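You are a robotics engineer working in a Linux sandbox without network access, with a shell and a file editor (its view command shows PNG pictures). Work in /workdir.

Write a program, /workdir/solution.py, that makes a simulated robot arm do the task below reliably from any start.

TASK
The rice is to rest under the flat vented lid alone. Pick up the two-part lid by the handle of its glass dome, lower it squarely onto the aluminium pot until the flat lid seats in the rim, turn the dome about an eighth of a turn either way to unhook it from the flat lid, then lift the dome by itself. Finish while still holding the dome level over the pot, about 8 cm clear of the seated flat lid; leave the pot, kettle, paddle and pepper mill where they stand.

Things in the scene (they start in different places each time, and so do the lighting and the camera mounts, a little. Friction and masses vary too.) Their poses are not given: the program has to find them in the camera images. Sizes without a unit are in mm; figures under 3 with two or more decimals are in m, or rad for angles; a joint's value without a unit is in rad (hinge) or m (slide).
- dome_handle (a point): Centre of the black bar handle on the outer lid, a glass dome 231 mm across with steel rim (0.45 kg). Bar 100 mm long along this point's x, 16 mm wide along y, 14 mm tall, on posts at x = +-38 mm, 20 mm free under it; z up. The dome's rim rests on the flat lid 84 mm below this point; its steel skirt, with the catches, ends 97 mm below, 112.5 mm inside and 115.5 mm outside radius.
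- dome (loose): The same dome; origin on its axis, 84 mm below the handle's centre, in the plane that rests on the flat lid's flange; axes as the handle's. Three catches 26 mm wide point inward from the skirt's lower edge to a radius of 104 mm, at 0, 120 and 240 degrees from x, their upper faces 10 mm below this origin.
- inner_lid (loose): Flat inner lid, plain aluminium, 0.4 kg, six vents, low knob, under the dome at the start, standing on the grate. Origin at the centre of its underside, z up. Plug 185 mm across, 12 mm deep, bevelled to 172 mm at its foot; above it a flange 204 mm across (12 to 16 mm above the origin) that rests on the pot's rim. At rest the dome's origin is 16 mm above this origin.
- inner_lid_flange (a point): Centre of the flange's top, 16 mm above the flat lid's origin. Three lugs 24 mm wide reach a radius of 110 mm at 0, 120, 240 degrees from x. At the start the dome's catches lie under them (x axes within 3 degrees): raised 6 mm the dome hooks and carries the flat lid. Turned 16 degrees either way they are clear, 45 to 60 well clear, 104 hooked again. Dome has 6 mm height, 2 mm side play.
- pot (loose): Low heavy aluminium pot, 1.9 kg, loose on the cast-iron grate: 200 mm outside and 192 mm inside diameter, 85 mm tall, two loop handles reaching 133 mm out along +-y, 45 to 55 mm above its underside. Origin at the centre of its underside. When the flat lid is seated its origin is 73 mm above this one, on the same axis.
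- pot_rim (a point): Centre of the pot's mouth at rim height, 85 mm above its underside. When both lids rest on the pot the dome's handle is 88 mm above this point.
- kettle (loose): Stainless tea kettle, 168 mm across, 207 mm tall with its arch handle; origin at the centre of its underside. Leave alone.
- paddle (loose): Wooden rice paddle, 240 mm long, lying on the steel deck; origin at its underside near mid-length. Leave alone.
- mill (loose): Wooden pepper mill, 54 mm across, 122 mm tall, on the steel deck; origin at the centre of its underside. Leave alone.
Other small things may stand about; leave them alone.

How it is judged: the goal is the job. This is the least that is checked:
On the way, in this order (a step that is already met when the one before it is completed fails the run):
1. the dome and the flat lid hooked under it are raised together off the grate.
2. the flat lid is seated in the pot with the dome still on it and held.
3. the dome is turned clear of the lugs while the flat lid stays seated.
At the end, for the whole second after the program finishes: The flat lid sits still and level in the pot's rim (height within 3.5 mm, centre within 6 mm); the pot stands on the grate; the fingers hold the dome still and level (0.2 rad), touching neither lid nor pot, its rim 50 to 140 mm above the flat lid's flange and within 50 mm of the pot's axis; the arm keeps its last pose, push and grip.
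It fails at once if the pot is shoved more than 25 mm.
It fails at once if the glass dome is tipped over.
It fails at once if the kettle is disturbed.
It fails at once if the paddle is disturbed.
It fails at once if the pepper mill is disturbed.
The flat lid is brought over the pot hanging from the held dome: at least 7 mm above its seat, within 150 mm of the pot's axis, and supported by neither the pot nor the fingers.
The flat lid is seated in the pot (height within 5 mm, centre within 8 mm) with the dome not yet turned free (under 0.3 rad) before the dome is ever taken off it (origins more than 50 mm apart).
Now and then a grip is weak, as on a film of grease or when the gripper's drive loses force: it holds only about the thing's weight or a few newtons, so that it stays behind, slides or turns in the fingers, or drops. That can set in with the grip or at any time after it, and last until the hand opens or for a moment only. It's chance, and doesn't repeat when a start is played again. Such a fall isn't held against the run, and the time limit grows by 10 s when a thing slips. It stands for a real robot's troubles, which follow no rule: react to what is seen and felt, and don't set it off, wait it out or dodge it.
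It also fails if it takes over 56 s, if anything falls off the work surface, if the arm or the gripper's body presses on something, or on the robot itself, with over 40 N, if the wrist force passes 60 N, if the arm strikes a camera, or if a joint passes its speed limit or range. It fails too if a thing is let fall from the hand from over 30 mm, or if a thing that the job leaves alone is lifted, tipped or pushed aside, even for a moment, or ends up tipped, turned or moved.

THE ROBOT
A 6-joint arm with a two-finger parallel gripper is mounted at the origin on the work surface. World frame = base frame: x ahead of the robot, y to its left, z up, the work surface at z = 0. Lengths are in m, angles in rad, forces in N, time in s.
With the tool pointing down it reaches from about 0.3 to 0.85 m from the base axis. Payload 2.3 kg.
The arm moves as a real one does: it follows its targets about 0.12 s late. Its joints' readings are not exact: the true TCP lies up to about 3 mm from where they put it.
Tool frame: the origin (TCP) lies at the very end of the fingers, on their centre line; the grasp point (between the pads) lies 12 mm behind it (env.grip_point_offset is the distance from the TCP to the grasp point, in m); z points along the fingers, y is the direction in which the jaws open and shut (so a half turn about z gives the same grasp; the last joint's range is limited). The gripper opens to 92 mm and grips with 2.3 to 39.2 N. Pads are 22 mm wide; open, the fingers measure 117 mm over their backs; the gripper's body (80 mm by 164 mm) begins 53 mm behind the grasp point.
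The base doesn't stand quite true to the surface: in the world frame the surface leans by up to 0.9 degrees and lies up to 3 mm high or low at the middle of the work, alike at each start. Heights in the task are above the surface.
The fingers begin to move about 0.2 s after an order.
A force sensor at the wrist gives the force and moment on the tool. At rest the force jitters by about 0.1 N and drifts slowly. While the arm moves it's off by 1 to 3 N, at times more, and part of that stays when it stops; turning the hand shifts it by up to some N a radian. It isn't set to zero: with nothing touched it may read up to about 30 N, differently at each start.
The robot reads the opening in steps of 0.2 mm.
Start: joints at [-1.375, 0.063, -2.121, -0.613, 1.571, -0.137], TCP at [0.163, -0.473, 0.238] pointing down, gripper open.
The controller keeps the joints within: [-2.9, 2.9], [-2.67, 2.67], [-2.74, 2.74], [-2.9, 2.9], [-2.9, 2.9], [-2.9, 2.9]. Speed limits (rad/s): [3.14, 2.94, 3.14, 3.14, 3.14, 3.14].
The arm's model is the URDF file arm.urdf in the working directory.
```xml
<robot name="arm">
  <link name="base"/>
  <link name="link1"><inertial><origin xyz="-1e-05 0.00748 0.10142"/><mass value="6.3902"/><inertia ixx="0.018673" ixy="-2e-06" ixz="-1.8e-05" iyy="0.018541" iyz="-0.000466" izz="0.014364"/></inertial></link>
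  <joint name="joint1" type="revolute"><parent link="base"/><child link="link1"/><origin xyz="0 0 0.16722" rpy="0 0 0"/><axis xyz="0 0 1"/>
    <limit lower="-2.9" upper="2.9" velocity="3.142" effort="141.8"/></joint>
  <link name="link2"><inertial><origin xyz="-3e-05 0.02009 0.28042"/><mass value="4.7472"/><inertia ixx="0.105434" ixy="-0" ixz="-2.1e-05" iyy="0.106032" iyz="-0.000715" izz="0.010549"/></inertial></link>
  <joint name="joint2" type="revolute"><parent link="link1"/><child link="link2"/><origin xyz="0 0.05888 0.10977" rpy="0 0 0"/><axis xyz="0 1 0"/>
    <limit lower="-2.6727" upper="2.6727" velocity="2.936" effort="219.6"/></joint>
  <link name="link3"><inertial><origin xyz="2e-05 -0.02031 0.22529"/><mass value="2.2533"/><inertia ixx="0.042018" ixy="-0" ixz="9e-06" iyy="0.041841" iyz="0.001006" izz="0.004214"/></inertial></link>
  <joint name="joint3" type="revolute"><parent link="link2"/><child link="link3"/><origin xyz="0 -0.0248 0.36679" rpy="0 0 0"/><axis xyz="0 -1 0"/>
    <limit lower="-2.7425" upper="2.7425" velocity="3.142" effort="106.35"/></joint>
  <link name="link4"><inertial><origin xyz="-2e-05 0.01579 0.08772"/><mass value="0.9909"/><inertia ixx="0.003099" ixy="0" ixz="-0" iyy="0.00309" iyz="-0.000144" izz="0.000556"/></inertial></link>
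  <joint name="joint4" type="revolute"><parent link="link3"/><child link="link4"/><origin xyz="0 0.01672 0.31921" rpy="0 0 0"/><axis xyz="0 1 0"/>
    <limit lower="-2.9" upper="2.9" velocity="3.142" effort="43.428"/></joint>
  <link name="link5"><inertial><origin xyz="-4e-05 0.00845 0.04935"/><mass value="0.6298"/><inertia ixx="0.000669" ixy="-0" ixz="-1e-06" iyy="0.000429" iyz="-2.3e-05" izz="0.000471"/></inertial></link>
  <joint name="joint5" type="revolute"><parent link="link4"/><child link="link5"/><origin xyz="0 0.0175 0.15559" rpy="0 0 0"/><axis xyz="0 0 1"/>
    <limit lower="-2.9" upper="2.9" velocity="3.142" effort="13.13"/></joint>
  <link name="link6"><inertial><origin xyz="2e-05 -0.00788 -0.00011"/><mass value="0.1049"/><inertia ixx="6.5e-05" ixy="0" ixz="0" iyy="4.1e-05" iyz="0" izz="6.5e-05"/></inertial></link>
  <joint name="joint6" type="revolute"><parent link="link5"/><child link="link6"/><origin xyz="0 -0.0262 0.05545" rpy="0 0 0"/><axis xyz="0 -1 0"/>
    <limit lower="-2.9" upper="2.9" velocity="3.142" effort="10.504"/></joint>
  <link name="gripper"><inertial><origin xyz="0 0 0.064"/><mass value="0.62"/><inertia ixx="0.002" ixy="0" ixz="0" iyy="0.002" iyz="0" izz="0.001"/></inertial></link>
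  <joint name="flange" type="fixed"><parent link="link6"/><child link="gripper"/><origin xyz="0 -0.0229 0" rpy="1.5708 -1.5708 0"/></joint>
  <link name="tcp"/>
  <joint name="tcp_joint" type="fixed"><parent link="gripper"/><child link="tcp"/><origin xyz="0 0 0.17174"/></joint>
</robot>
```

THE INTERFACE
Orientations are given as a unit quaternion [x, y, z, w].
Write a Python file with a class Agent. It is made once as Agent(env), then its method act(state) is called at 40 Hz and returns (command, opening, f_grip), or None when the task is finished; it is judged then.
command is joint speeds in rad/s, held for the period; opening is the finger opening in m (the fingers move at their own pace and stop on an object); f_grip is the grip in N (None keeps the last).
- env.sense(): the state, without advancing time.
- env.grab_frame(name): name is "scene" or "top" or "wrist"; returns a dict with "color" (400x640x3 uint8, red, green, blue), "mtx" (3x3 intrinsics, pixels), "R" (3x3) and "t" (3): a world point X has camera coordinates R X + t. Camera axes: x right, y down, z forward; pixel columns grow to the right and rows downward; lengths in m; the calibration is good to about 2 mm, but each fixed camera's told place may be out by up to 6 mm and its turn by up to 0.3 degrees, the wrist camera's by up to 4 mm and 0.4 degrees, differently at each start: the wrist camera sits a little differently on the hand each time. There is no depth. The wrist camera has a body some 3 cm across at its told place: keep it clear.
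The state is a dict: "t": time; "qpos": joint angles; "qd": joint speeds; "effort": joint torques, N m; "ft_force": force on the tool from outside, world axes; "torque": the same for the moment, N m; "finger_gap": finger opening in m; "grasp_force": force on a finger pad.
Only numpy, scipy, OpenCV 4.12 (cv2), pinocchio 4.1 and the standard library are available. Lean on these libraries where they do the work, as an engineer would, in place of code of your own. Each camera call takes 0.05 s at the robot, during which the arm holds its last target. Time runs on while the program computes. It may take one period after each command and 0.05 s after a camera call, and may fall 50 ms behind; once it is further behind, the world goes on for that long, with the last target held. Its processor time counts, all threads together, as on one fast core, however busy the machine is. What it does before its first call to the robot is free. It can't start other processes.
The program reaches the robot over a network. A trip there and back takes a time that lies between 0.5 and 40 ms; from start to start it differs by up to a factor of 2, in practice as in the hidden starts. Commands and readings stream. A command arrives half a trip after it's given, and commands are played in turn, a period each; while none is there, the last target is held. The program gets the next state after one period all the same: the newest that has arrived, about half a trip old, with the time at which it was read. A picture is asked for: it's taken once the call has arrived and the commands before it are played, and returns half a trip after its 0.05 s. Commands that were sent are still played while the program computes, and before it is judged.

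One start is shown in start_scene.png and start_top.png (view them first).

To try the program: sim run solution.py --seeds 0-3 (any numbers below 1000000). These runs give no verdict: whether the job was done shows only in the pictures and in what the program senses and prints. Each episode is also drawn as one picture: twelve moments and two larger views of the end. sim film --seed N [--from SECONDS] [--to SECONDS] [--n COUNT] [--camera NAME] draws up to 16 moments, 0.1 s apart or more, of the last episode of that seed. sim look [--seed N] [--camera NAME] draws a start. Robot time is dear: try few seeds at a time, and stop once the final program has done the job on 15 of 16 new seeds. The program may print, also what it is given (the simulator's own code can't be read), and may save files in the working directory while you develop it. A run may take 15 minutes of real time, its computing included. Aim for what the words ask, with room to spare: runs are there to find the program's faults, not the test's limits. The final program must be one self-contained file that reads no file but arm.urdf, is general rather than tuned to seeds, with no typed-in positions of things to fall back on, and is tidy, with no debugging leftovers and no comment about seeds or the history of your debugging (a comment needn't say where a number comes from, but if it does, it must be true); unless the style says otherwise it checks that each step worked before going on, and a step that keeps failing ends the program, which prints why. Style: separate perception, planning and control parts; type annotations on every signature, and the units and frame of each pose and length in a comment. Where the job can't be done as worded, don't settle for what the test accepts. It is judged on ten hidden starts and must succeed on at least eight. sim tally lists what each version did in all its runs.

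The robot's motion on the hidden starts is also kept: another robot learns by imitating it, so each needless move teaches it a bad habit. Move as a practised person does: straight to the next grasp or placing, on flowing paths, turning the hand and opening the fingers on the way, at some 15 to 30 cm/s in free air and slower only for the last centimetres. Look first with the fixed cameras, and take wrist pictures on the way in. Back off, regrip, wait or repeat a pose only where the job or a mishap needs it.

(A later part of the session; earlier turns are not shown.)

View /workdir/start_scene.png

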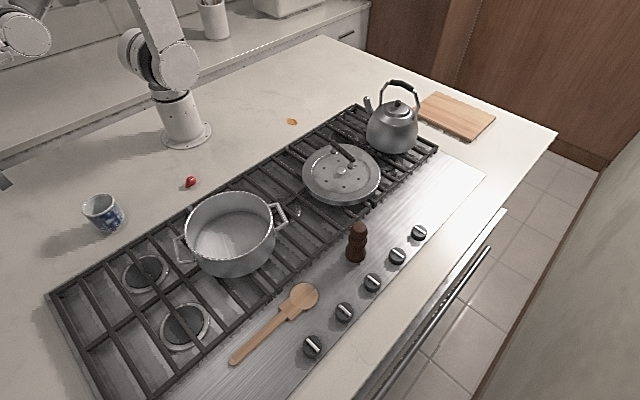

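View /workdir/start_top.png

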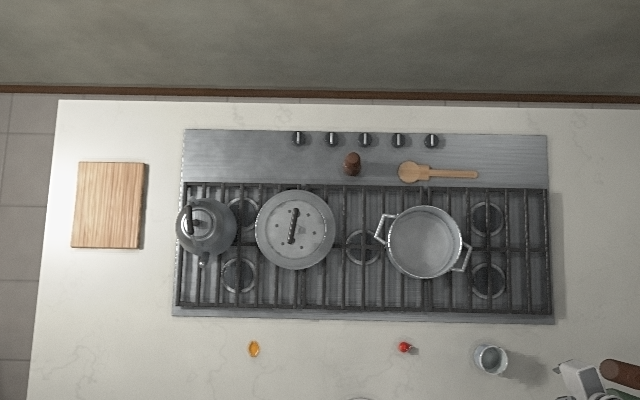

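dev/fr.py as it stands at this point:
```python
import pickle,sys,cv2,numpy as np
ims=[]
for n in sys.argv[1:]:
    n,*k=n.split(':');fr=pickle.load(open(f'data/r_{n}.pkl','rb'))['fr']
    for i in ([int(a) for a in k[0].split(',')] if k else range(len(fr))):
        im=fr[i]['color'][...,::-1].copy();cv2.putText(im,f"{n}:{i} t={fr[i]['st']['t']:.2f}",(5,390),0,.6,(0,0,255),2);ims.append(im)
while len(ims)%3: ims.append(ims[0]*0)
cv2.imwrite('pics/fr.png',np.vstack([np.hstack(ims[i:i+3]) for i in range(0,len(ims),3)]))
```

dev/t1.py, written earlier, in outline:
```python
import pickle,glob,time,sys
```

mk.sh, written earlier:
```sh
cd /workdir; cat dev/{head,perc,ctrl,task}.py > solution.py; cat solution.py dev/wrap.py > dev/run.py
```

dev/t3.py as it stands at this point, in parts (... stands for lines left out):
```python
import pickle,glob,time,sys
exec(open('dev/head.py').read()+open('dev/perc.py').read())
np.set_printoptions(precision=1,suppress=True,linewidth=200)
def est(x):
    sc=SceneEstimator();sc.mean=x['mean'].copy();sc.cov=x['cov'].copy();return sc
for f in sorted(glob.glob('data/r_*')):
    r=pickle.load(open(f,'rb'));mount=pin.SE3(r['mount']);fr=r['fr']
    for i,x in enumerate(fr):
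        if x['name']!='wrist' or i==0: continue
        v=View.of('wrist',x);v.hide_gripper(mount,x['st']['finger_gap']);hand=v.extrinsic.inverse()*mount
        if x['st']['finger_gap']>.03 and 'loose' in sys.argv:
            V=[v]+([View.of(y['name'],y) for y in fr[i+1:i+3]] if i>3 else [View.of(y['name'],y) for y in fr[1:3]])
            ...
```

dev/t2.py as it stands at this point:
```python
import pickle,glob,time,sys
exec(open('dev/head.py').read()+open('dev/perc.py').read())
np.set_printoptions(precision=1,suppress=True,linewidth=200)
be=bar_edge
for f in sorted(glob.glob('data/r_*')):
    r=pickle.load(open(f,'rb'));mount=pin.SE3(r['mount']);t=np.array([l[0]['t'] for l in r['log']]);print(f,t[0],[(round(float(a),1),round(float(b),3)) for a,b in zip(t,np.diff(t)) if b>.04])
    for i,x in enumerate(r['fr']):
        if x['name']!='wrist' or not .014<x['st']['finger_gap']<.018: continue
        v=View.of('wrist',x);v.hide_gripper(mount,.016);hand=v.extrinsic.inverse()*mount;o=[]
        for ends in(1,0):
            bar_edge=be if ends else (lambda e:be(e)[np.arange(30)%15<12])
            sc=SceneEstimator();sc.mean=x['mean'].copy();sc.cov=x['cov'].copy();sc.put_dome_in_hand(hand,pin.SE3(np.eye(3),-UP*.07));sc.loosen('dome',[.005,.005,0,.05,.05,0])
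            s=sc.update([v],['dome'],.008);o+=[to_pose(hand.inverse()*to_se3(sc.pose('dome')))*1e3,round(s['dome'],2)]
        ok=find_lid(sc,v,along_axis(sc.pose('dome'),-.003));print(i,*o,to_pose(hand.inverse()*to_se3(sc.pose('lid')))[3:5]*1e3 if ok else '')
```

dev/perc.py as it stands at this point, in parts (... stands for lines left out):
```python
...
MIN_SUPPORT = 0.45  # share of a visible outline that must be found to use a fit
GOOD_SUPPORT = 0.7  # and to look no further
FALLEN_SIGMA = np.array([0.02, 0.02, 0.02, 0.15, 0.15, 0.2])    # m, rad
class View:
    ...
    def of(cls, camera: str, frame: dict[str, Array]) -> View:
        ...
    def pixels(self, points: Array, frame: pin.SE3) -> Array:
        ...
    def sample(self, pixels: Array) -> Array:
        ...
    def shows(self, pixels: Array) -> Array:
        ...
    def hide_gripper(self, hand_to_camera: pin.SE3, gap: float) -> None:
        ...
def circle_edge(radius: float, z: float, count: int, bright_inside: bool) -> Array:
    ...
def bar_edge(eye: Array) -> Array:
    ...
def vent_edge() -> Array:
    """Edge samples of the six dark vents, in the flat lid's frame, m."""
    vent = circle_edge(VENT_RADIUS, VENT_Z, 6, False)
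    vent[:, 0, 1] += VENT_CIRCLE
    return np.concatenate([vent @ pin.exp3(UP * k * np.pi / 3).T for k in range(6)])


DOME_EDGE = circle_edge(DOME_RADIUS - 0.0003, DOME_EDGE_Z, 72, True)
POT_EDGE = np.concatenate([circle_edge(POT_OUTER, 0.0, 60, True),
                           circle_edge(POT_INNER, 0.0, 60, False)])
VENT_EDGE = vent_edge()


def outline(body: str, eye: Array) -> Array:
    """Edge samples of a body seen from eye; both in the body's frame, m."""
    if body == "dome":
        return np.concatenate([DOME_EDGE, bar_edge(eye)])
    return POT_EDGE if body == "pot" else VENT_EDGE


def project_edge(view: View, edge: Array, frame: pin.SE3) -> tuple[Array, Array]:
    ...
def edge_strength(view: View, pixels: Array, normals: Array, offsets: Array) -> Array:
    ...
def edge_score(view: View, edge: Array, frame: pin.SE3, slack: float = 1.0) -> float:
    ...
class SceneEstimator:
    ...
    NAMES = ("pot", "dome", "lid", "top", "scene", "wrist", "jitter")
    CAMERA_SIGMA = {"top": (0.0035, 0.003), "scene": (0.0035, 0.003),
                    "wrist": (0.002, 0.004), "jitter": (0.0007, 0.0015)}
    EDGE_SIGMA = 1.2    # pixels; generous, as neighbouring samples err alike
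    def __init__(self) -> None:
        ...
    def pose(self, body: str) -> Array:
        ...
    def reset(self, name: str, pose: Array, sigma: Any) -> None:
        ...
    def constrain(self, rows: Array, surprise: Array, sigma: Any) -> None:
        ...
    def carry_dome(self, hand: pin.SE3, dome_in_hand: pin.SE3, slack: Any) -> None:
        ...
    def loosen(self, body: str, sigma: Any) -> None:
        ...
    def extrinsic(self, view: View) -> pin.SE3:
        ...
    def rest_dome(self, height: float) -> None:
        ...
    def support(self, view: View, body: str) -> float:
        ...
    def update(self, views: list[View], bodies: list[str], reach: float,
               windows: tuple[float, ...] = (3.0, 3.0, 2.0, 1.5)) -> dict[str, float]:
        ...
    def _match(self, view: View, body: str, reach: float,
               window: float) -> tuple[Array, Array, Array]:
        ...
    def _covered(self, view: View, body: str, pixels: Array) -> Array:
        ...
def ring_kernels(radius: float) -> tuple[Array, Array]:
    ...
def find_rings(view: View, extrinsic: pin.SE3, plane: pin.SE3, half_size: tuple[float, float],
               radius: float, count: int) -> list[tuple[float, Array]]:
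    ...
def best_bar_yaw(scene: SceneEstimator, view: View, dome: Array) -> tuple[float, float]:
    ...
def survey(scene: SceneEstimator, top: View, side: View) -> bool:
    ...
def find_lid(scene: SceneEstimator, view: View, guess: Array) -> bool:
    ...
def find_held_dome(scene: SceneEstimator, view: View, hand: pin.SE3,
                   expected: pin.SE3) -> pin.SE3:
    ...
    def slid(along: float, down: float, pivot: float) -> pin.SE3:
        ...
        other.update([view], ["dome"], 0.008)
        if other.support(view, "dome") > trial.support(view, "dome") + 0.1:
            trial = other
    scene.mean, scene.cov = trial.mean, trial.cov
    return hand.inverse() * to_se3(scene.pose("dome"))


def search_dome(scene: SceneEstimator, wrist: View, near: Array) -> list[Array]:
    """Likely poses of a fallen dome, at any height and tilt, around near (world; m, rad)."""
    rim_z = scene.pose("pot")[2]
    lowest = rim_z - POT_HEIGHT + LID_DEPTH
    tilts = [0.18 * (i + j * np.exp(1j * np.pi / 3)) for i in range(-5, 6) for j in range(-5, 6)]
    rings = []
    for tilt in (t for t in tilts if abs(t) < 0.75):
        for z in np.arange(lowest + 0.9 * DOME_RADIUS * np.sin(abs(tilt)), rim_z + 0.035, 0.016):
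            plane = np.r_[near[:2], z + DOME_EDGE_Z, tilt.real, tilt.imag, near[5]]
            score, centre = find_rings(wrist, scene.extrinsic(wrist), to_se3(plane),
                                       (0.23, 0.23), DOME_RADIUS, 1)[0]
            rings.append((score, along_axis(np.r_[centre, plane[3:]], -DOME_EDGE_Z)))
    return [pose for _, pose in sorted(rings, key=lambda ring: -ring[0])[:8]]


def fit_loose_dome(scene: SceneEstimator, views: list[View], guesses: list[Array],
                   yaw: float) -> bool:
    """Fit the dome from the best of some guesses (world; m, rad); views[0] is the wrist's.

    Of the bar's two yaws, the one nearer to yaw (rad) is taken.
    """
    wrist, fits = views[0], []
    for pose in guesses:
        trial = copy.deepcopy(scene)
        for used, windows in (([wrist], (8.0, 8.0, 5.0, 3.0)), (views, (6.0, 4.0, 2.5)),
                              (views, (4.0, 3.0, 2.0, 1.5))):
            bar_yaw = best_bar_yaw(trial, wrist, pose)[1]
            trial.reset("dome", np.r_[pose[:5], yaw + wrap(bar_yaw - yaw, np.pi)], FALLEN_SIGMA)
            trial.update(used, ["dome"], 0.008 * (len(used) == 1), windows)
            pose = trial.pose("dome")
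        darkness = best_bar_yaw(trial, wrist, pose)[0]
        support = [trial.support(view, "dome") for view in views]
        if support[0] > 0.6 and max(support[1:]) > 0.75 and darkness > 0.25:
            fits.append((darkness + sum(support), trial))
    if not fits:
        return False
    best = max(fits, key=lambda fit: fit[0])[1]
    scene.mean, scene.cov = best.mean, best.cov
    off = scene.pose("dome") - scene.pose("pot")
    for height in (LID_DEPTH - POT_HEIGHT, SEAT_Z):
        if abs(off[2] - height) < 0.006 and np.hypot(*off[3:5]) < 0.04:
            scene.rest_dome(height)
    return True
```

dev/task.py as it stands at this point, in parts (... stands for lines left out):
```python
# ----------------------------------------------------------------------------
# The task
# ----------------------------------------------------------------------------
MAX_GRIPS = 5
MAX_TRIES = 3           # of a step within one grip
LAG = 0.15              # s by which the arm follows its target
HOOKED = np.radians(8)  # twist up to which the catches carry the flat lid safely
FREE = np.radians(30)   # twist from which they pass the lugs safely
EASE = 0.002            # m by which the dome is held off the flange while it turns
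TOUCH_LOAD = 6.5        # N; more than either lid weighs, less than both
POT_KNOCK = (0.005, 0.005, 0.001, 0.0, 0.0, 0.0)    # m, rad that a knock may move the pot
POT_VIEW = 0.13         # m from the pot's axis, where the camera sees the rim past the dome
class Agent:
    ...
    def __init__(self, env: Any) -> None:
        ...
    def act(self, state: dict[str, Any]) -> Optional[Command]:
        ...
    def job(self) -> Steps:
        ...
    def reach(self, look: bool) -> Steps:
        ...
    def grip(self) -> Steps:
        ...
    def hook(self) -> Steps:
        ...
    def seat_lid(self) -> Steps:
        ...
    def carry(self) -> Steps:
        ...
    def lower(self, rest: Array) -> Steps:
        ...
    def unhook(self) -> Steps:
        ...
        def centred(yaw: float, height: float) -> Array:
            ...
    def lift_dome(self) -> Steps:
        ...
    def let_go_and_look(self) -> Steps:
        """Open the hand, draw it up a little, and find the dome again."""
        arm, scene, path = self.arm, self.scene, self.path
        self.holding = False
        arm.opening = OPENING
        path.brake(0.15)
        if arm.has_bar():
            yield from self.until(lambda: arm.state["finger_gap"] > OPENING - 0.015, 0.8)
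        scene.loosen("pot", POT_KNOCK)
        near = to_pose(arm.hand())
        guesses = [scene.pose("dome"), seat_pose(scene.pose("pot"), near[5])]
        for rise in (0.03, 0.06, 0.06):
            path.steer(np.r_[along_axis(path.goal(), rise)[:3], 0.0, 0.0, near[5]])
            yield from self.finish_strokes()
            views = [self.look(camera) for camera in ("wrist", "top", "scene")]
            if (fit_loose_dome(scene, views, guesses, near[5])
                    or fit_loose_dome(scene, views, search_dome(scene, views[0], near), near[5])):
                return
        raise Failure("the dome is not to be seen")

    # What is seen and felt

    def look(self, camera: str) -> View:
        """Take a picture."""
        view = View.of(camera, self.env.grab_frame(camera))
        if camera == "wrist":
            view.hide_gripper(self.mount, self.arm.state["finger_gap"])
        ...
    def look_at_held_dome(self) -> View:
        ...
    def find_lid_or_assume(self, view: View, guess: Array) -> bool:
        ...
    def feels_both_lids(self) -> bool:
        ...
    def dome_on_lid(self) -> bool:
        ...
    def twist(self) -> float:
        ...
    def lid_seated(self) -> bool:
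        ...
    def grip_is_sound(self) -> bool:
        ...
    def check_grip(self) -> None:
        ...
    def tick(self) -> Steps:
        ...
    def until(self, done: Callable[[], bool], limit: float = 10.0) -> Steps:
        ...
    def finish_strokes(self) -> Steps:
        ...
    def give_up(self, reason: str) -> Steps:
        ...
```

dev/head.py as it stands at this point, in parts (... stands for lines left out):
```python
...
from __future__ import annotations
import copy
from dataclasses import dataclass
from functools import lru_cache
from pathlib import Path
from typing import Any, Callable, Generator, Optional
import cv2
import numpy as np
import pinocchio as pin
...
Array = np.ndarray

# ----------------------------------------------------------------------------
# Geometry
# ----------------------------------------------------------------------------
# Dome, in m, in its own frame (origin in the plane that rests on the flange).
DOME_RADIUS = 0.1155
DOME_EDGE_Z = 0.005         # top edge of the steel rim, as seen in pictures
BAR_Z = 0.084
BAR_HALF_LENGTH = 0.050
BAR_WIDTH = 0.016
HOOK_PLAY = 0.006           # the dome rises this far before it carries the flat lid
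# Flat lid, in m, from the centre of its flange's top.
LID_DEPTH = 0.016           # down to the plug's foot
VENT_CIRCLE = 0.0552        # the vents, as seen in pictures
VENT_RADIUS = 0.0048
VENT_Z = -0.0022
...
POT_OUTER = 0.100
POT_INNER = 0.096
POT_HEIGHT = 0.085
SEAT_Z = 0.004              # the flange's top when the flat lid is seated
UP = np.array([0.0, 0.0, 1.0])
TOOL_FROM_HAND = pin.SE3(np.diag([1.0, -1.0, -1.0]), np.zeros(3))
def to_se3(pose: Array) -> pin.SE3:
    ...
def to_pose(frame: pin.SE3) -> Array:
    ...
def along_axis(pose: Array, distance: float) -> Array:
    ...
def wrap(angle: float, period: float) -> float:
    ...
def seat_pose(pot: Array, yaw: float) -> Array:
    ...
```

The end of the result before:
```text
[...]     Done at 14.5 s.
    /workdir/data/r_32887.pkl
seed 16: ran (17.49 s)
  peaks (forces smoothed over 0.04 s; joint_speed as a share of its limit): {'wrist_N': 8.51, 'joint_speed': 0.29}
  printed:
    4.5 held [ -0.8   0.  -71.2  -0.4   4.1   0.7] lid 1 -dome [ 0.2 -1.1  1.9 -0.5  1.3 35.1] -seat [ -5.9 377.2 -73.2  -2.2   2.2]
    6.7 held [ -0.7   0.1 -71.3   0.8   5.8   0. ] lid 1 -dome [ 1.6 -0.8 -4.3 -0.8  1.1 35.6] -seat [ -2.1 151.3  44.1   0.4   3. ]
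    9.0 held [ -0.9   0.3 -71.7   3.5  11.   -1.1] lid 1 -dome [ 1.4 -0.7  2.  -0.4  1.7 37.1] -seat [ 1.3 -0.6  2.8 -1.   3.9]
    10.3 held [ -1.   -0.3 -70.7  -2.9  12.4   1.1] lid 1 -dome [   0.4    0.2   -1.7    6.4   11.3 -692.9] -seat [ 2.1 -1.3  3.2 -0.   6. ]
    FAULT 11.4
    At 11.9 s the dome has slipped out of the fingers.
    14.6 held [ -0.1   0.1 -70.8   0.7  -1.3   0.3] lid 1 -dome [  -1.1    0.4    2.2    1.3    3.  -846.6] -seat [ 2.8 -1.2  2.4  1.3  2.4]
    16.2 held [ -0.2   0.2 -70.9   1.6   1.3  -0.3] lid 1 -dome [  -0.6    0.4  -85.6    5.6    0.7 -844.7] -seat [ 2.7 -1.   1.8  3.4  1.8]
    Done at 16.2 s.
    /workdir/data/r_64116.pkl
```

```bash
cd /workdir; python dev/fr.py 56028:5,6,7,8,9,10,11,12,14; sed -i "s#glob.glob('data/r_\*')#glob.glob('data/r_'+(sys.argv[2] if len(sys.argv)>2 else '')+'*')#" dev/t3.py; OMP_NUM_THREADS=1 python dev/t3.py loose 56028
```

View /workdir/pics/fr.png

```text
data/r_56028.pkl 3 True 3.54 0.62 [ 471.7 -142.    50.9  -11.6   12.8 -420.7] [0.93, 1.0, 0.95] 0.52
data/r_56028.pkl 6 False 3.67 0.58 [ 469.9   25.4  164.5   -5.1    4.9 -436. ] [0.19, 0.41, 0.23] 0.15
     [470.2  32.6  63.9 720.    0.  242.8] 0.39 [470.2  32.6  63.9 720.    0.  242.8] 0.38 [470.2  32.6  63.9 720.    0.  242.8] 0.16
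     [ 473.5   27.    64.6  630.   155.9 -542.6] 0.34 [ 473.5   27.    64.6  630.   155.9 -542.6] 0.33 [ 473.5   27.    64.6  630.   155.9 -542.6] 0.32
     [ 456.4   14.7   62.4  360.   311.8 -228.5] 0.37 [ 456.4   14.7   62.4  360.   311.8 -228.5] 0.29 [ 456.4   14.7   62.4  360.   311.8 -228.5] 0.28
     [ 466.6   22.5   64.1  540.     0.  -333.2] 0.8 [ 475.1   21.2   76.1  658.    59.8 -501. ] 0.47 [ 475.2   22.1   76.1  659.7   63.  -503.1] 0.86
     [ 475.1   22.8   77.2  630.   155.9 -595. ] 0.75 [ 475.6   19.9   75.2  650.2   78.5 -508.8] 0.48 [ 475.3   22.    76.1  659.7   62.8 -503.2] 0.88
     [ 482.8   31.5   46.9  720.     0.  -333.2] 0.44 [ 482.8   31.5   46.9  720.     0.  -333.2] 0.4 [ 482.8   31.5   46.9  720.     0.  -333.2] 0.19
     [ 457.6   28.8   52.8  630.   155.9 -909.2] 0.36 [ 457.6   28.8   52.8  630.   155.9 -909.2] 0.3 [ 457.6   28.8   52.8  630.   155.9 -909.2] 0.28
     [487.   11.4  40.8 540.  311.8 190.4] 0.36 [487.   11.4  40.8 540.  311.8 190.4] 0.33 [487.   11.4  40.8 540.  311.8 190.4] 0.24
data/r_56028.pkl 9 False 3.94 0.59 [ 469.9   25.4  164.5   -5.1    4.9 -436. ] [0.19, 0.3, 0.25] 0.19
     [ 472.9   31.4   62.8  720.     0.  -437.9] 0.65 [ 474.3   27.9   77.7  769.4   39.5 -572.7] 0.46 [ 474.9   29.1   78.7  771.7   40.6 -566.5] 0.69
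     [ 472.9   31.4   78.8  720.     0.  -490.3] 0.78 [ 474.4   22.4   74.5  672.2   38.4 -448.2] 0.51 [ 475.3   24.4   74.5  677.9   41.7 -502.4] 0.9
     [ 470.7   31.8   69.7  540.     0.  -804.4] 0.58 [ 474.9   25.7   72.3  605.6   58.4 -487.6] 0.45 [ 474.9   25.7   72.3  605.6   58.4 -487.6] 0.59
     [ 476.    25.8   63.   630.   155.9 -333.2] 0.76 [ 474.4   22.3   74.3  671.1   38.8 -445.9] 0.51 [ 475.3   24.4   74.3  677.7   41.6 -502.4] 0.9
     [ 462.    23.9   49.   540.     0.  -280.8] 0.37 [ 462.    23.9   49.   540.     0.  -280.8] 0.38 [ 462.    23.9   49.   540.     0.  -280.8] 0.38
     [ 470.7   24.    78.7  630.   155.9 -542.6] 0.77 [ 474.3   22.3   74.6  669.7   38.2 -448. ] 0.5 [ 475.3   24.4   74.4  678.1   42.5 -503.2] 0.88
     [  474.     32.7    56.5   450.    155.9 -1223.3] 0.38 [  474.     32.7    56.5   450.    155.9 -1223.3] 0.3 [  474.     32.7    56.5   450.    155.9 -1223.3] 0.2
     [ 482.8   16.2   38.7  630.   155.9 -385.6] 0.56 [ 475.    21.5   69.   654.7   60.4 -475. ] 0.5 [ 475.5   24.4   74.   676.9   40.4 -501.1] 0.93
data/r_56028.pkl 12 False 3.81 0.67 [ 469.9   25.4  164.5   -5.1    4.9 -436. ] [0.14, 0.35, 0.2] 0.21
     [ 473.2   31.6   62.8  720.     0.  -385.2] 0.88 [ 474.    23.    71.4  685.8   31.8 -458.8] 0.56 [ 475.5   27.1   72.6  720.6   37.1 -530. ] 0.83
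     [ 471.5   28.8   76.4  720.     0.  -490. ] 0.84 [ 474.    23.1   71.7  687.9   33.1 -459.7] 0.55 [ 475.6   27.1   72.7  721.8   38.4 -531.1] 0.84
     [ 471.    32.    69.7  540.     0.  -751.8] 0.52 [ 472.3   33.7   83.7  571.5   -1.5 -285.5] 0.41 [ 472.3   33.7   83.7  571.5   -1.5 -285.5] 0.51
     [ 473.2   31.6   46.8  720.     0.  -804.1] 0.42 [ 473.2   31.6   46.8  720.     0.  -856.5] 0.43 [ 473.2   31.6   46.8  720.     0.  -856.5] 0.23
     [ 467.6   25.8   50.   540.     0.  -699.4] 0.51 [ 474.8   25.4   63.9  596.3   70.  -354.2] 0.42 [ 474.8   25.4   63.9  596.3   70.  -354.2] 0.53
     [ 459.7   22.8   43.5  630.  -155.9  -71.1] 0.67 [ 474.2   22.9   72.8  689.4   27.5 -484.8] 0.55 [ 475.6   27.1   72.5  721.7   38.1 -532.2] 0.83
     [ 454.5   21.5   57.6  630.  -155.9  -18.7] 0.4 [ 454.5   21.5   57.6  630.  -155.9  -18.7] 0.39 [ 454.5   21.5   57.6  630.  -155.9  -18.7] 0.39
     [ 470.9   24.2   78.7  630.   155.9 -490. ] 0.8 [ 474.    22.7   71.7  682.6   34.8 -459.2] 0.55 [ 475.4   26.9   72.6  719.3   37.2 -530.1] 0.83
```

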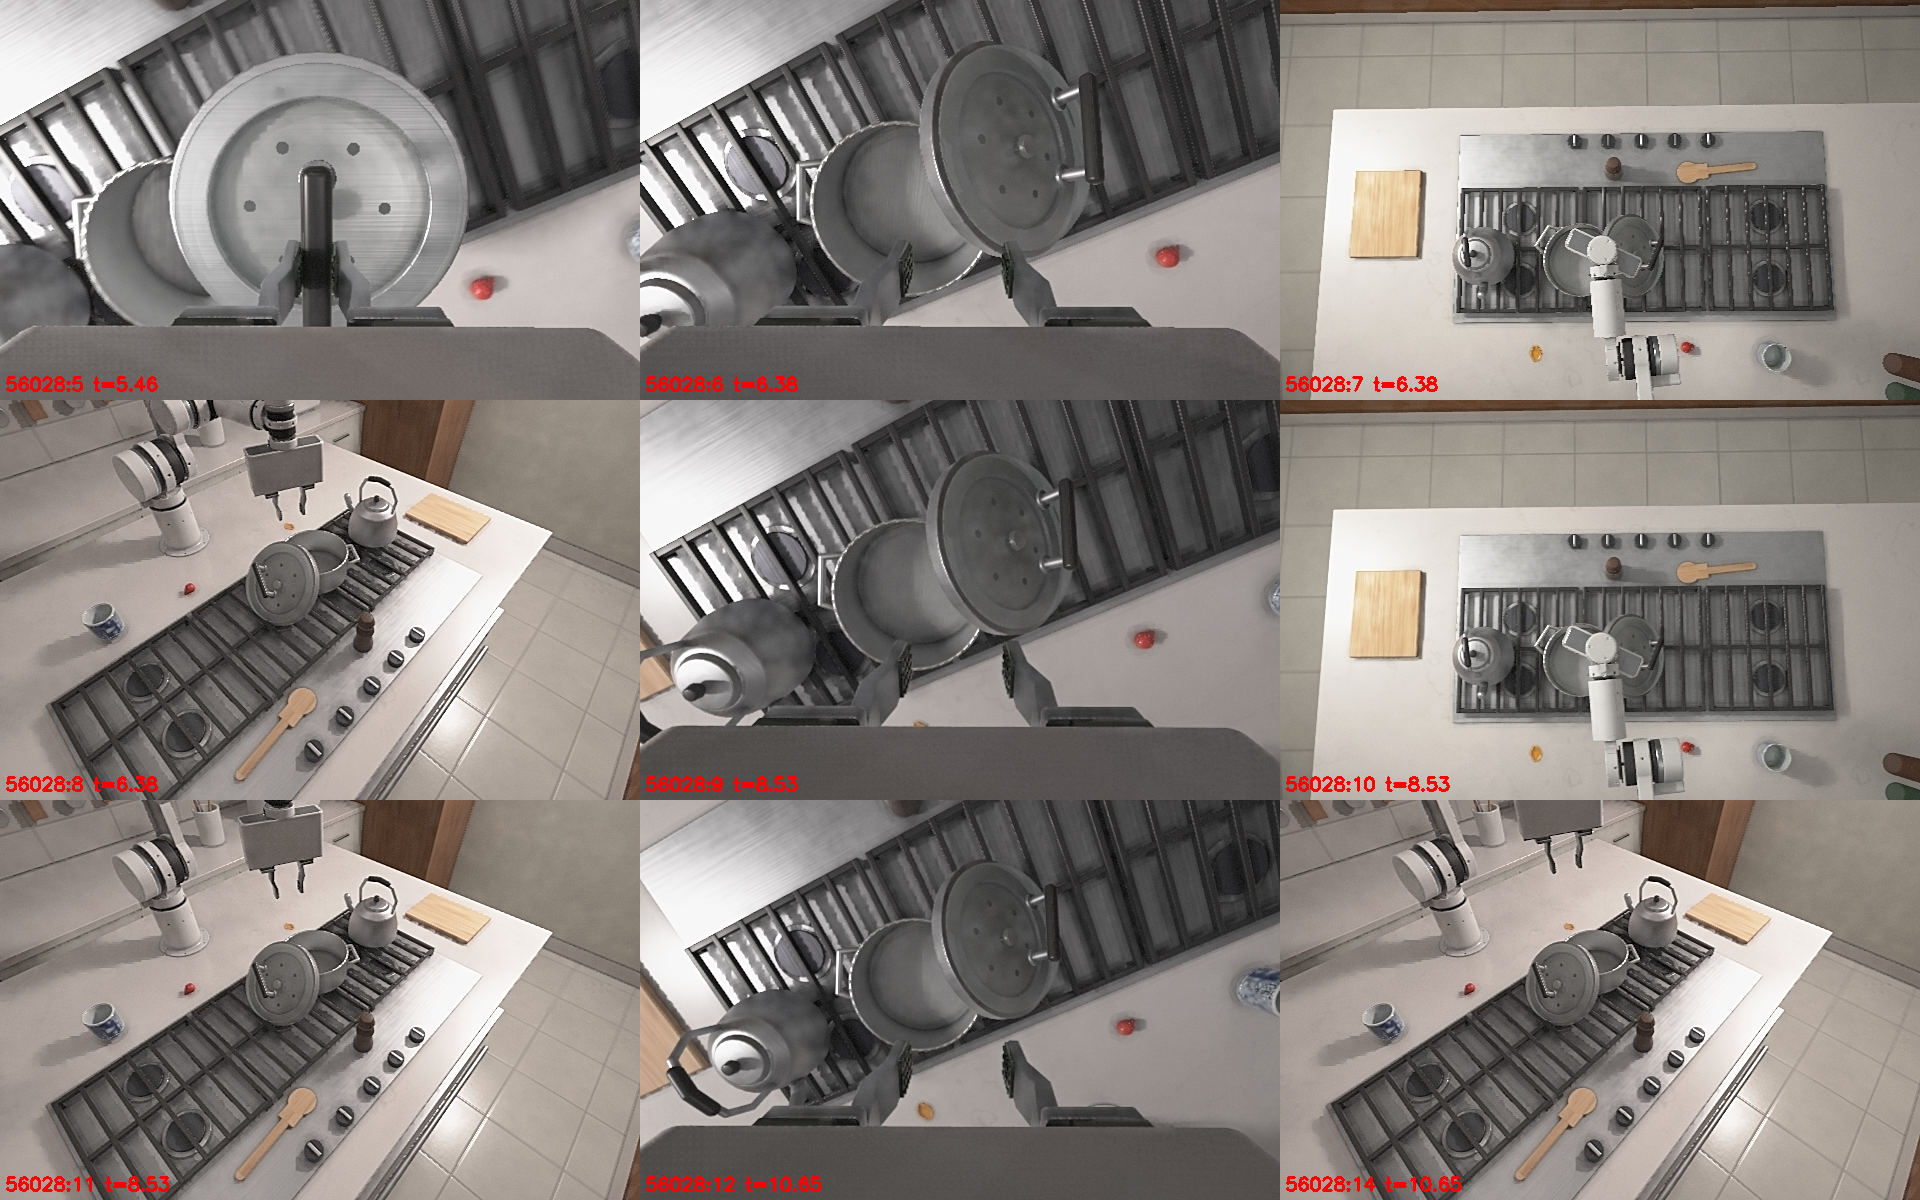

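```bash
cd /workdir; python - <<'E'
def rep(s,a,b):
    assert s.count(a)==1,a
    return s.replace(a,b)
def cut(s,a,b,new):
    i=s.index(a);j=s.index(b,i);return s[:i]+new+s[j:]
s=open('dev/perc.py').read()
s=s[:s.index("def search_dome")]+'''def search_dome(scene: SceneEstimator, view: View, near: Array) -> list[Array]:
    """Likely poses of a fallen dome, at any height and tilt, around near (world; m, rad)."""
    extrinsic, rim_z = scene.extrinsic(view), scene.pose("pot")[2]
    lowest = rim_z - POT_HEIGHT + LID_DEPTH
    z_step = 0.05 * np.linalg.norm(extrinsic.act(np.r_[near[:2], lowest]))
    tilts = [0.18 * (i + j * np.exp(1j * np.pi / 3)) for i in range(-5, 6) for j in range(-5, 6)]
    rings = []
    for tilt in (t for t in tilts if abs(t) < 0.8):
        for z in np.arange(lowest + 0.7 * DOME_RADIUS * np.sin(abs(tilt)), rim_z + 0.03, z_step):
            plane = np.r_[near[:2], z + DOME_EDGE_Z, tilt.real, tilt.imag, near[5]]
            score, centre = find_rings(view, extrinsic, to_se3(plane), (0.24, 0.24),
                                       DOME_RADIUS, 1)[0]
            rings.append((score, along_axis(np.r_[centre, plane[3:]], -DOME_EDGE_Z)))
    return [pose for _, pose in sorted(rings, key=lambda ring: -ring[0])[:6]]


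def fit_loose_dome(scene: SceneEstimator, views: list[View], guesses: list[tuple[View, Array]],
                   yaw: float) -> bool:
    """Fit the dome to views from the best of some guesses (world; m, rad).

    Each guess is first refined in the view that comes with it. Of the bar's two yaws, the
    one nearer to yaw (rad) is taken.
    """
    fits = []
    for source, pose in guesses:
        trial = copy.deepcopy(scene)
        coarse = 8.0 if source.camera == "wrist" else 4.0
        for used, reach, windows in (([source], 0.008, (coarse, coarse, 3.0, 2.0)),
                                     (views, 0.012, (4.0, 4.0, 2.5)),
                                     (views, 0.0, (3.0, 2.0, 1.5))):
            bar_yaw = best_bar_yaw(trial, source, pose)[1]
            trial.reset("dome", np.r_[pose[:5], yaw + wrap(bar_yaw - yaw, np.pi)], FALLEN_SIGMA)
            trial.update(used, ["dome"], reach, windows)
            pose = trial.pose("dome")
        darkness = best_bar_yaw(trial, source, pose)[0]
        support = sorted(trial.support(view, "dome") for view in views)
        if support[-1] > 0.8 and support[-2] > 0.6 and darkness > 0.25:
            fits.append((darkness + sum(support), trial))
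    if not fits:
        return False
    best = max(fits, key=lambda fit: fit[0])[1]
    scene.mean, scene.cov = best.mean, best.cov
    off = scene.pose("dome") - scene.pose("pot")
    for height in (LID_DEPTH - POT_HEIGHT, SEAT_Z):
        if abs(off[2] - height) < 0.006 and np.hypot(*off[3:5]) < 0.04:
            scene.rest_dome(height)
    return True


def find_loose_dome(scene: SceneEstimator, views: list[View], near: Array) -> bool:
    """Find the dome after a mishap near a pose (world; m, rad); views: wrist, scene, top.

    It is looked for where it last was and on the pot before it is searched for.
    """
    likely = [scene.pose("dome"), seat_pose(scene.pose("pot"), near[5])]
    if fit_loose_dome(scene, views, [(views[0], pose) for pose in likely], near[5]):
        return True
    guesses = [(view, pose) for view in views[:2] for pose in search_dome(scene, view, near)]
    return fit_loose_dome(scene, views, guesses, near[5])


'''
open('dev/perc.py','w').write(s)
s=open('dev/task.py').read()
s=cut(s,"        guesses = [scene.pose","    # What is seen",'''        for rise in (0.03, 0.06, 0.06):
            path.steer(np.r_[along_axis(path.goal(), rise)[:3], 0.0, 0.0, near[5]])
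            yield from self.finish_strokes()
            if find_loose_dome(scene, [self.look(camera) for camera in CAMERAS], near):
                break
        else:
            raise Failure("the dome is not to be seen")
        dome = scene.pose("dome")
        if np.hypot(*dome[3:5]) > 0.15:
            # A leaning dome is measured again face on, on the way to its bar.
            plan_reach(path, along_axis(grasp_pose(dome), 0.045))
            yield from self.finish_strokes()
            views = [self.look(camera) for camera in CAMERAS]
            fit_loose_dome(scene, views, [(views[0], dome)], dome[5])

''')
s=rep(s,"MAX_GRIPS = 5\n",'CAMERAS = ("wrist", "scene", "top")\nMAX_GRIPS = 5\n')
open('dev/task.py','w').write(s)
E
cat > dev/t4.py <<'E'
import pickle,glob,time,sys
exec(open('dev/head.py').read()+open('dev/perc.py').read())
np.set_printoptions(precision=1,suppress=True,linewidth=200)
for f in sorted(glob.glob('data/r_*')+glob.glob('data/old/r_*'))[int(sys.argv[1])::4]:
    r=pickle.load(open(f,'rb'));mount=pin.SE3(r['mount']);fr=r['fr']
    for i,x in enumerate(fr[:-2]):
        if x['name']!='wrist' or i<4 or fr[i+1]['name']=='wrist' or 'mean' not in x: continue
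        v=View.of('wrist',x);v.hide_gripper(mount,x['st']['finger_gap']);hand=v.extrinsic.inverse()*mount
        V=[v]+sorted([View.of(y['name'],y) for y in fr[i+1:i+3]],key=lambda u:u.camera)
        sc=SceneEstimator();sc.mean=x['mean'].copy();sc.cov=x['cov'].copy();t=time.time();ok=find_loose_dome(sc,V,to_pose(hand))
        print(f,i,ok,round(time.time()-t,2),sc.pose('dome')*1e3,[round(sc.support(u,'dome'),2) for u in V])
E
bash dev/mk.sh; for i in 0 1 2 3; do OMP_NUM_THREADS=1 python dev/t4.py $i > data/t$i.txt & done; wait; cat data/t?.txt
```

```text
data/old/r_70600.pkl 5 True 6.96 [ 513.4    2.1   74.5  375.2   12.3 -201.3] [0.84, 0.96, 0.66]
data/old/r_70600.pkl 8 True 6.54 [ 513.1    2.2   73.2  378.8   12.6 -198.6] [0.78, 0.97, 0.64]
data/r_32887.pkl 5 True 0.12 [ 514.5 -192.6   49.9   -5.3   10.1 -181. ] [0.97, 0.95, 0.71]
data/r_64116.pkl 8 True 0.15 [ 525.  -208.6  121.1   -7.     9.5 1271.1] [1.0, 0.96, 0.79]
data/old/r_40854.pkl 5 True 6.89 [515.6 110.5  47.4  -4.2  10.9 756.1] [1.0, 0.9, 0.7]
data/r_36858.pkl 7 True 0.14 [ 467.1 -141.5  122.7   -6.6    2.9 -635.4] [0.97, 0.79, 0.76]
data/old/r_88185.pkl 6 True 7.1 [537.9 -65.3 133.2  -2.5   9.  454.3] [1.0, 0.84, 0.76]
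data/r_49826.pkl 8 True 0.14 [ 525.  -170.8  121.8   -5.8    5.8 1079.5] [0.94, 0.94, 0.76]
data/old/r_29724.pkl 9 True 0.15 [ 556.8  156.8  116.2   -7.9    8.6 1249.4] [0.98, 0.93, 0.7]
data/r_20370.pkl 6 True 0.15 [ 495.8 -194.7  122.2   -4.5    1.1 -497.5] [0.97, 1.0, 0.73]
data/r_56028.pkl 6 False 7.16 [ 469.9   25.4  164.5   -5.1    4.9 -436. ] [0.19, 0.23, 0.41]
data/r_56028.pkl 9 False 6.3 [ 469.9   25.4  164.5   -5.1    4.9 -436. ] [0.19, 0.25, 0.3]
data/r_56028.pkl 12 True 6.24 [ 475.7   27.3   72.3  725.9   33.9 -530.3] [0.82, 0.4, 0.65]
```

```bash
cd /workdir; cat > dev/t5.py <<'E'
import pickle,glob,time,sys
sys.path.insert(0,'dev')
from t1 import *
np.set_printoptions(precision=1,suppress=True,linewidth=200)
r=pickle.load(open('data/r_56028.pkl','rb'));mount=pin.SE3(r['mount']);fr=r['fr'];i=6;x=fr[i]
v=View.of('wrist',x);v.hide_gripper(mount,x['st']['finger_gap']);hand=v.extrinsic.inverse()*mount
V=[v,View.of('scene',fr[i+2]),View.of('top',fr[i+1])];C=[x['color'],fr[i+2]['color'],fr[i+1]['color']]
sc=SceneEstimator();sc.mean=x['mean'].copy();sc.cov=x['cov'].copy();t=time.time()
g=search_dome(sc,V[1],to_pose(hand));print(time.time()-t)
rows=[]
for p in g:
    s=copy.deepcopy(sc);print(p*1e3)
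    for used,re,w in(([V[1]],.008,(4.,4.,3.,2.)),(V,.012,(4.,4.,2.5)),(V,0,(3.,2.,1.5))):
        p[5]=best_bar_yaw(s,V[1],p)[1];s.reset('dome',p,FALLEN_SIGMA);s.update(used,['dome'],re,w);p=s.pose('dome');print('   ',p*1e3,[round(s.support(u,'dome'),2) for u in V])
    if len(rows)<2: rows.append(np.hstack([draw(s,V[0],C[0],['dome'],3)[60:860,750:1500],draw(s,V[1],C[1],['dome'],6)[700:1500,1350:2100]]))
cv2.imwrite('pics/z.png',np.vstack(rows))
E
OMP_NUM_THREADS=1 python dev/t5.py
```

View /workdir/pics/z.png

```text
2.078860282897949
[ 455.8   56.7   59.7  630.   155.9 -437.9]
    [463.9  52.9  71.  653.4 156.3 631.8] [0.22, 0.66, 0.29]
    [ 463.9   52.9   71.   653.4  156.3 -939. ] [0.21, 0.62, 0.32]
    [ 463.9   52.9   71.   653.4  156.3 -939. ] [0.21, 0.62, 0.32]
[ 456.2   55.1   60.1  720.   311.8 -437.9]
    [  462.6    50.3    66.7   783.2   243.8 -1164.7] [0.28, 0.67, 0.32]
    [ 462.6   50.3   66.7  783.2  243.8 -588.8] [0.33, 0.66, 0.36]
    [ 464.4   50.3   67.6  762.7  239.9 -589.8] [0.33, 0.73, 0.43]
[ 443.5   57.    54.1  720.     0.  -437.9]
    [ 448.1   50.8   64.1  805.1  106.5 -537.5] [0.2, 0.83, 0.25]
    [ 448.1   50.8   64.1  805.1  106.5 -642.2] [0.14, 0.82, 0.26]
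    [ 448.1   50.8   64.1  805.1  106.5 -642.2] [0.14, 0.82, 0.26]
[ 418.6   66.4   54.1  630.  -155.9 -437.9]
    [ 417.4   65.7   42.6  660.9 -124.5 -536.1] [0.16, 0.59, 0.23]
    [ 417.4   65.7   42.6  660.9 -124.5 -483.7] [0.18, 0.61, 0.24]
    [ 417.4   65.7   42.6  660.9 -124.5 -483.7] [0.18, 0.61, 0.24]
[ 435.7   67.1   63.   540.     0.  -437.9]
    [  464.2    49.8    79.5   626.6    20.5 -1381. ] [0.19, 0.7, 0.28]
    [ 464.2   49.8   79.5  626.6   20.5 -333.8] [0.21, 0.72, 0.27]
    [ 464.2   49.8   79.5  626.6   20.5 -333.8] [0.21, 0.72, 0.27]
[ 478.2   38.1   90.6  630.   155.9 -437.9]
    [ 471.2   47.1   77.4  709.5  146.3 -569.9] [0.25, 0.77, 0.33]
    [ 471.2   47.1   77.4  709.5  146.3 -465.1] [0.2, 0.73, 0.33]
    [ 471.2   47.1   77.4  709.5  146.3 -465.1] [0.2, 0.73, 0.33]
```

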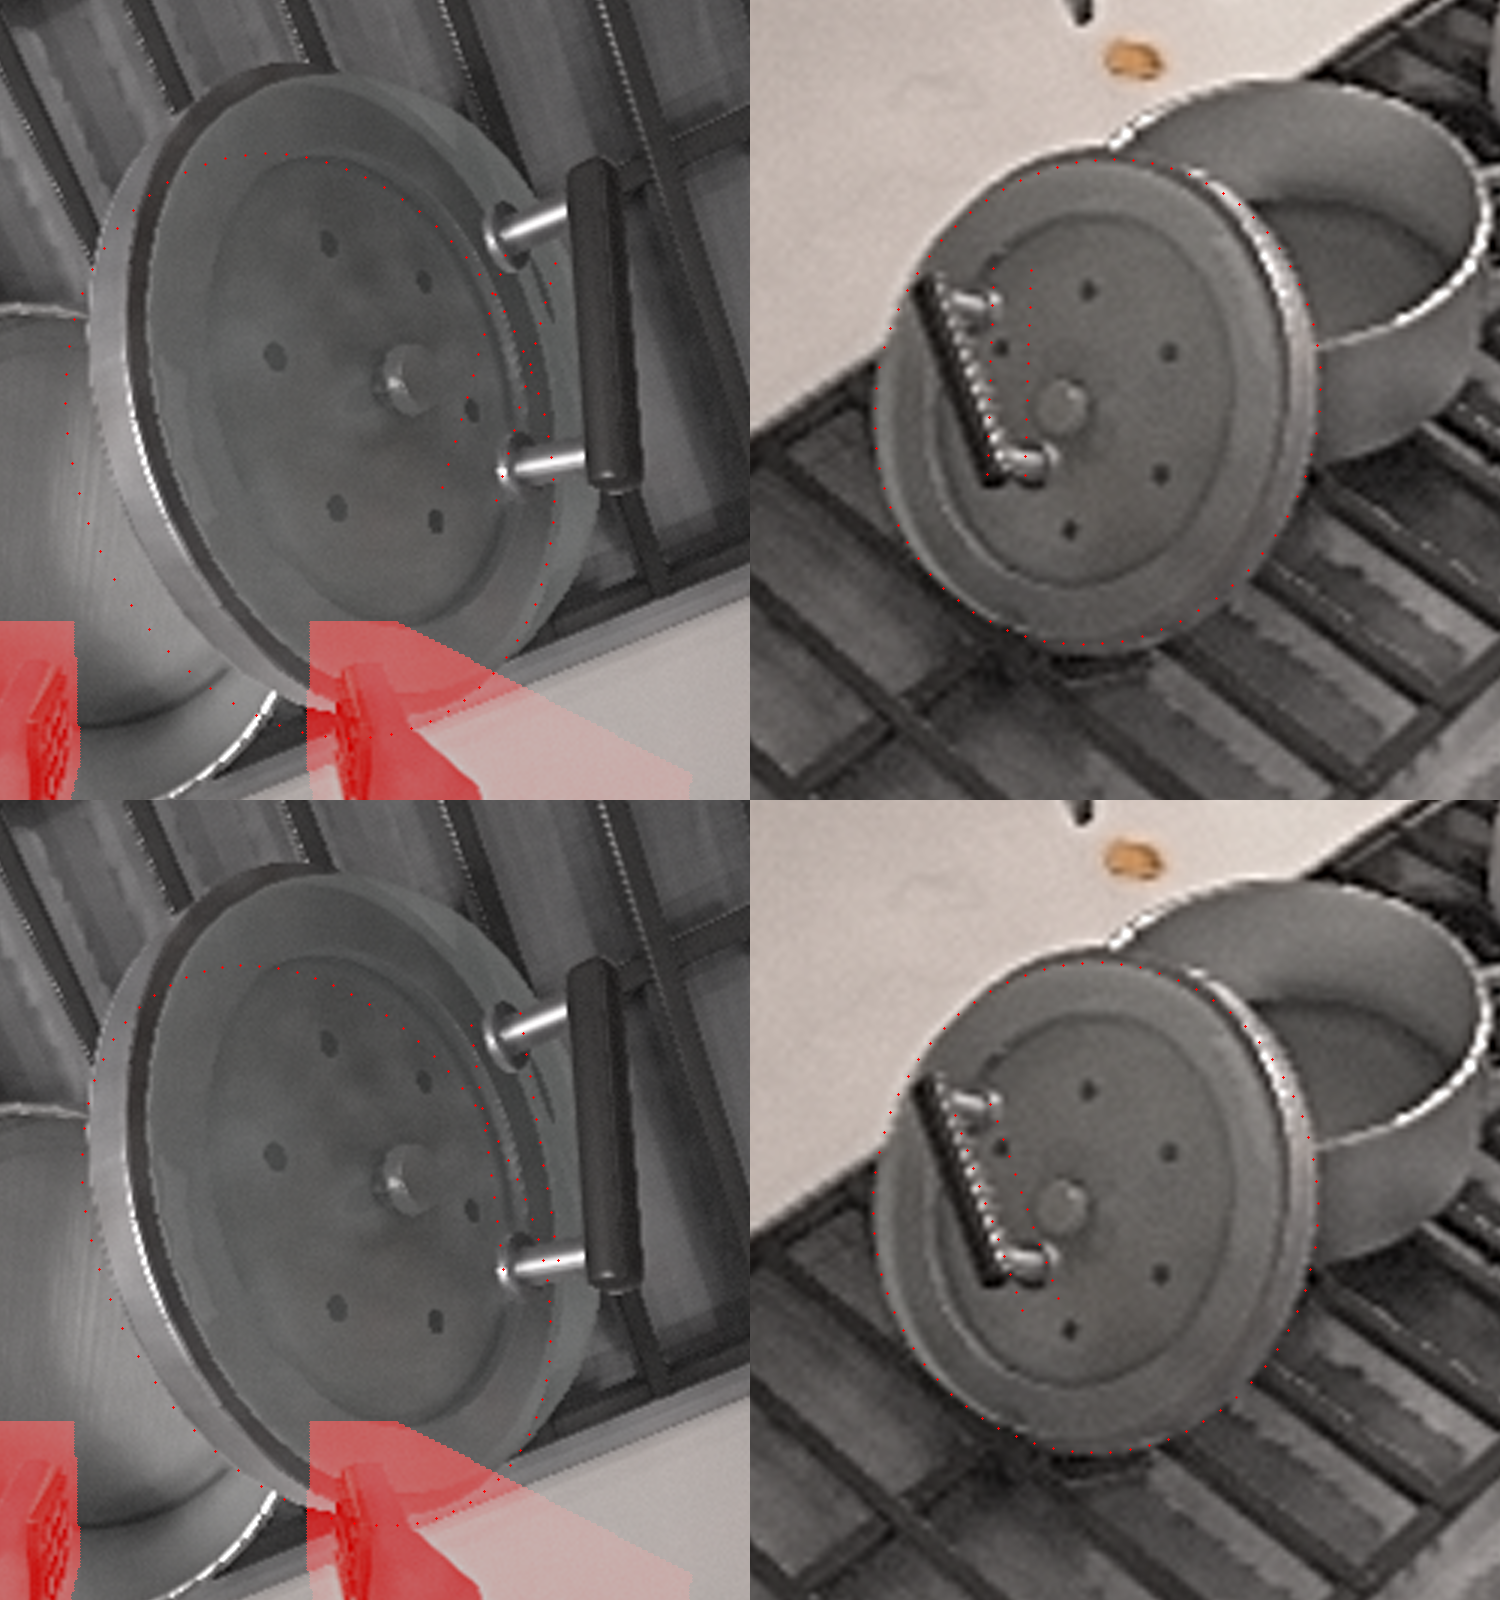

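```bash
cd /workdir; python - <<'E'
def rep(s,a,b):
    assert s.count(a)==1,a
    return s.replace(a,b)
s=open('dev/head.py').read()
s=rep(s,"BAR_Z = 0.084\n","SKIRT_Z = -0.013            # lower edge of the skirt\nBAR_Z = 0.084\n")
open('dev/head.py','w').write(s)
s=open('dev/perc.py').read()
s=rep(s,"POT_EDGE = np","SKIRT_EDGE = circle_edge(DOME_RADIUS, SKIRT_Z, 72, True)\nPOT_EDGE = np")
s=rep(s,"        return np.concatenate([DOME_EDGE, bar_edge(eye)])\n","""        sight = eye - SKIRT_EDGE[:, 0]
        facing = np.sum(sight[:, :2] * SKIRT_EDGE[:, 0, :2], axis=1) / np.linalg.norm(sight, axis=1)
        return np.concatenate([DOME_EDGE, SKIRT_EDGE[facing > 0.25 * DOME_RADIUS], bar_edge(eye)])
""")
s=rep(s,"""    guesses = [(view, pose) for view in views[:2] for pose in search_dome(scene, view, near)]
    return fit_loose_dome(scene, views, guesses, near[5])
""","""    guesses = search_dome(scene, views[0], near)
    # An oblique view's ring is partly the skirt's lower edge, so the dome may lie higher.
    guesses += [along_axis(pose, -0.6 * SKIRT_Z) for pose in guesses]
    return fit_loose_dome(scene, views, guesses, near[5])
""")
s=rep(s,"[(views[0], pose) for pose in likely]","likely")
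s=rep(s,"""guesses: list[tuple[View, Array]],
                   yaw""","""guesses: list[Array],
                   yaw""")
s=rep(s,"""    Each guess is first refined in the view that comes with it. Of the bar's two yaws, the
    one nearer to yaw (rad) is taken.
    \"\"\"
    fits = []
    for source, pose in guesses:""","""    views[0] is the wrist's. Of the bar's two yaws, the one nearer to yaw (rad) is taken.
    \"\"\"
    wrist, fits = views[0], []
    for pose in guesses:""")
s=rep(s,"""        coarse = 8.0 if source.camera == "wrist" else 4.0
""","")
s=rep(s,"([source], 0.008, (coarse, coarse, 3.0, 2.0))","([wrist], 0.008, (8.0, 6.0, 4.0, 2.0))")
s=s.replace("(trial, source, pose)","(trial, wrist, pose)")
s=rep(s,"support[-1] > 0.8 and support[-2] > 0.6","support[-1] > 0.7 and support[-2] > 0.6")
s=rep(s,"""    z_step = 0.05 * np.linalg.norm(extrinsic.act(np.r_[near[:2], lowest]))
""","")
s=rep(s,"rim_z + 0.03, z_step)","rim_z + 0.03, 0.016)")
s=rep(s,"(0.24, 0.24)","(0.22, 0.22)")
open('dev/perc.py','w').write(s)
s=open('dev/task.py').read()
s=rep(s,"[(views[0], dome)]","[dome]")
open('dev/task.py','w').write(s)
E
bash dev/mk.sh; for i in 0 1 2 3; do OMP_NUM_THREADS=1 python dev/t4.py $i > data/t$i.txt & done; wait; cat data/t?.txt; OMP_NUM_THREADS=1 python dev/t1.py 2>&1 | head -12 | sed 's/np.float64//g'
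```

```text
data/old/r_70600.pkl 5 True 5.57 [ 513.5    1.4   74.4  374.7   13.5 -200.8] [0.81, 0.94, 0.62]
data/old/r_70600.pkl 8 True 5.58 [ 513.7    1.9   74.6  369.3   13.8 -200. ] [0.76, 0.93, 0.59]
data/r_32887.pkl 5 True 0.13 [ 514.6 -192.7   49.9   -5.4   10.2 -181. ] [0.97, 0.92, 0.73]
data/r_64116.pkl 8 True 0.16 [ 525.1 -208.6  121.1   -7.1    9.  1271. ] [1.0, 0.91, 0.78]
data/old/r_40854.pkl 5 True 5.56 [515.7 110.4  47.6  -5.1  10.3 755.5] [1.0, 0.87, 0.7]
data/r_36858.pkl 7 True 0.14 [ 467.1 -141.5  122.7   -6.4    2.9 -635.2] [0.96, 0.71, 0.76]
data/old/r_88185.pkl 6 True 5.94 [537.8 -65.4 133.3  -1.5   7.3 454.2] [1.0, 0.86, 0.76]
data/r_49826.pkl 8 True 0.14 [ 525.  -170.8  121.9   -5.8    5.8 1079.2] [0.96, 0.85, 0.76]
data/old/r_29724.pkl 9 True 0.16 [ 556.8  156.8  116.2   -7.8    8.7 1249.3] [0.98, 0.8, 0.69]
data/r_20370.pkl 6 True 0.14 [ 495.8 -194.7  122.2   -4.6    1.  -497.6] [0.99, 0.86, 0.73]
data/r_56028.pkl 6 False 5.71 [ 469.9   25.4  164.5   -5.1    4.9 -436. ] [0.19, 0.21, 0.41]
data/r_56028.pkl 9 False 5.21 [ 469.9   25.4  164.5   -5.1    4.9 -436. ] [0.19, 0.25, 0.3]
data/r_56028.pkl 12 False 5.34 [ 469.9   25.4  164.5   -5.1    4.9 -436. ] [0.14, 0.22, 0.35]
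True 0.117 [ 0.4885  0.1655  0.119  -0.0075  0.0014 -0.    ] [ 0.5213 -0.1549  0.0526 -0.007   0.0014 -0.5431] {'pot': (0.9583333333333334), 'dome': (0.9295774647887324)}
True 0.117 [ 0.4906 -0.1774  0.1151 -0.0035  0.0054  0.    ] [ 0.5101  0.2092  0.0446 -0.0035  0.0057 -0.1153] {'pot': (0.8583333333333333), 'dome': (0.9308755760368663)}
True 0.114 [ 0.4704 -0.1788  0.1192 -0.0054  0.0022  0.    ] [ 0.469   0.1564  0.0482 -0.005   0.0022 -0.4178] {'pot': (0.8833333333333333), 'dome': (0.9308755760368663)}
True 0.105 [ 0.5265  0.1602  0.122  -0.0056  0.0064 -0.    ] [ 0.5425 -0.145   0.0548 -0.0051  0.0066  0.3095] {'pot': (0.9333333333333333), 'dome': (0.9528301886792453)}
True 0.112 [ 0.5531  0.1781  0.117  -0.0081  0.0068  0.    ] [ 0.5178 -0.1813  0.0513 -0.0076  0.0069 -0.3995] {'pot': (0.9625), 'dome': (0.9389671361502347)}
True 0.112 [ 0.4654 -0.1827  0.1188 -0.003   0.0077 -0.    ] [ 0.5413  0.195   0.0481 -0.0031  0.0079 -0.5495] {'pot': (0.9208333333333333), 'dome': (0.9259259259259259)}
True 0.11 [ 0.5143  0.1662  0.1165 -0.0073  0.0032 -0.    ] [ 0.5596 -0.1644  0.0499 -0.007   0.0033 -0.2514] {'pot': (0.8875), 'dome': (0.9620853080568721)}
True 0.112 [ 0.4896 -0.145   0.1203 -0.005   0.006  -0.    ] [ 0.5218  0.2052  0.0492 -0.0046  0.0061  0.365 ] {'pot': (0.8791666666666667), 'dome': (0.9351851851851852)}
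True 0.113 [ 0.4956  0.2084  0.1144 -0.0103  0.0018 -0.    ] [ 0.549  -0.1845  0.0497 -0.0097  0.0019 -0.191 ] {'pot': (0.9375), 'dome': (0.9154929577464789)}
True 0.12 [ 0.5337 -0.1416  0.119  -0.0007  0.0017 -0.    ] [ 0.5491  0.1634  0.0498 -0.0006  0.0018  0.4573] {'pot': (0.9333333333333333), 'dome': (0.9490740740740741)}
True 0.119 [ 0.4695  0.1743  0.1166 -0.01    0.0076  0.    ] [ 0.4711 -0.1464  0.0511 -0.0094  0.0077 -0.4301] {'pot': (0.8916666666666667), 'dome': (0.9483568075117371)}
True 0.11 [ 0.5592  0.1609  0.1148 -0.0058  0.0055 -0.    ] [ 0.5134 -0.1948  0.0483 -0.0053  0.0056  0.4174] {'pot': (0.925), 'dome': (0.9150943396226415)}
```

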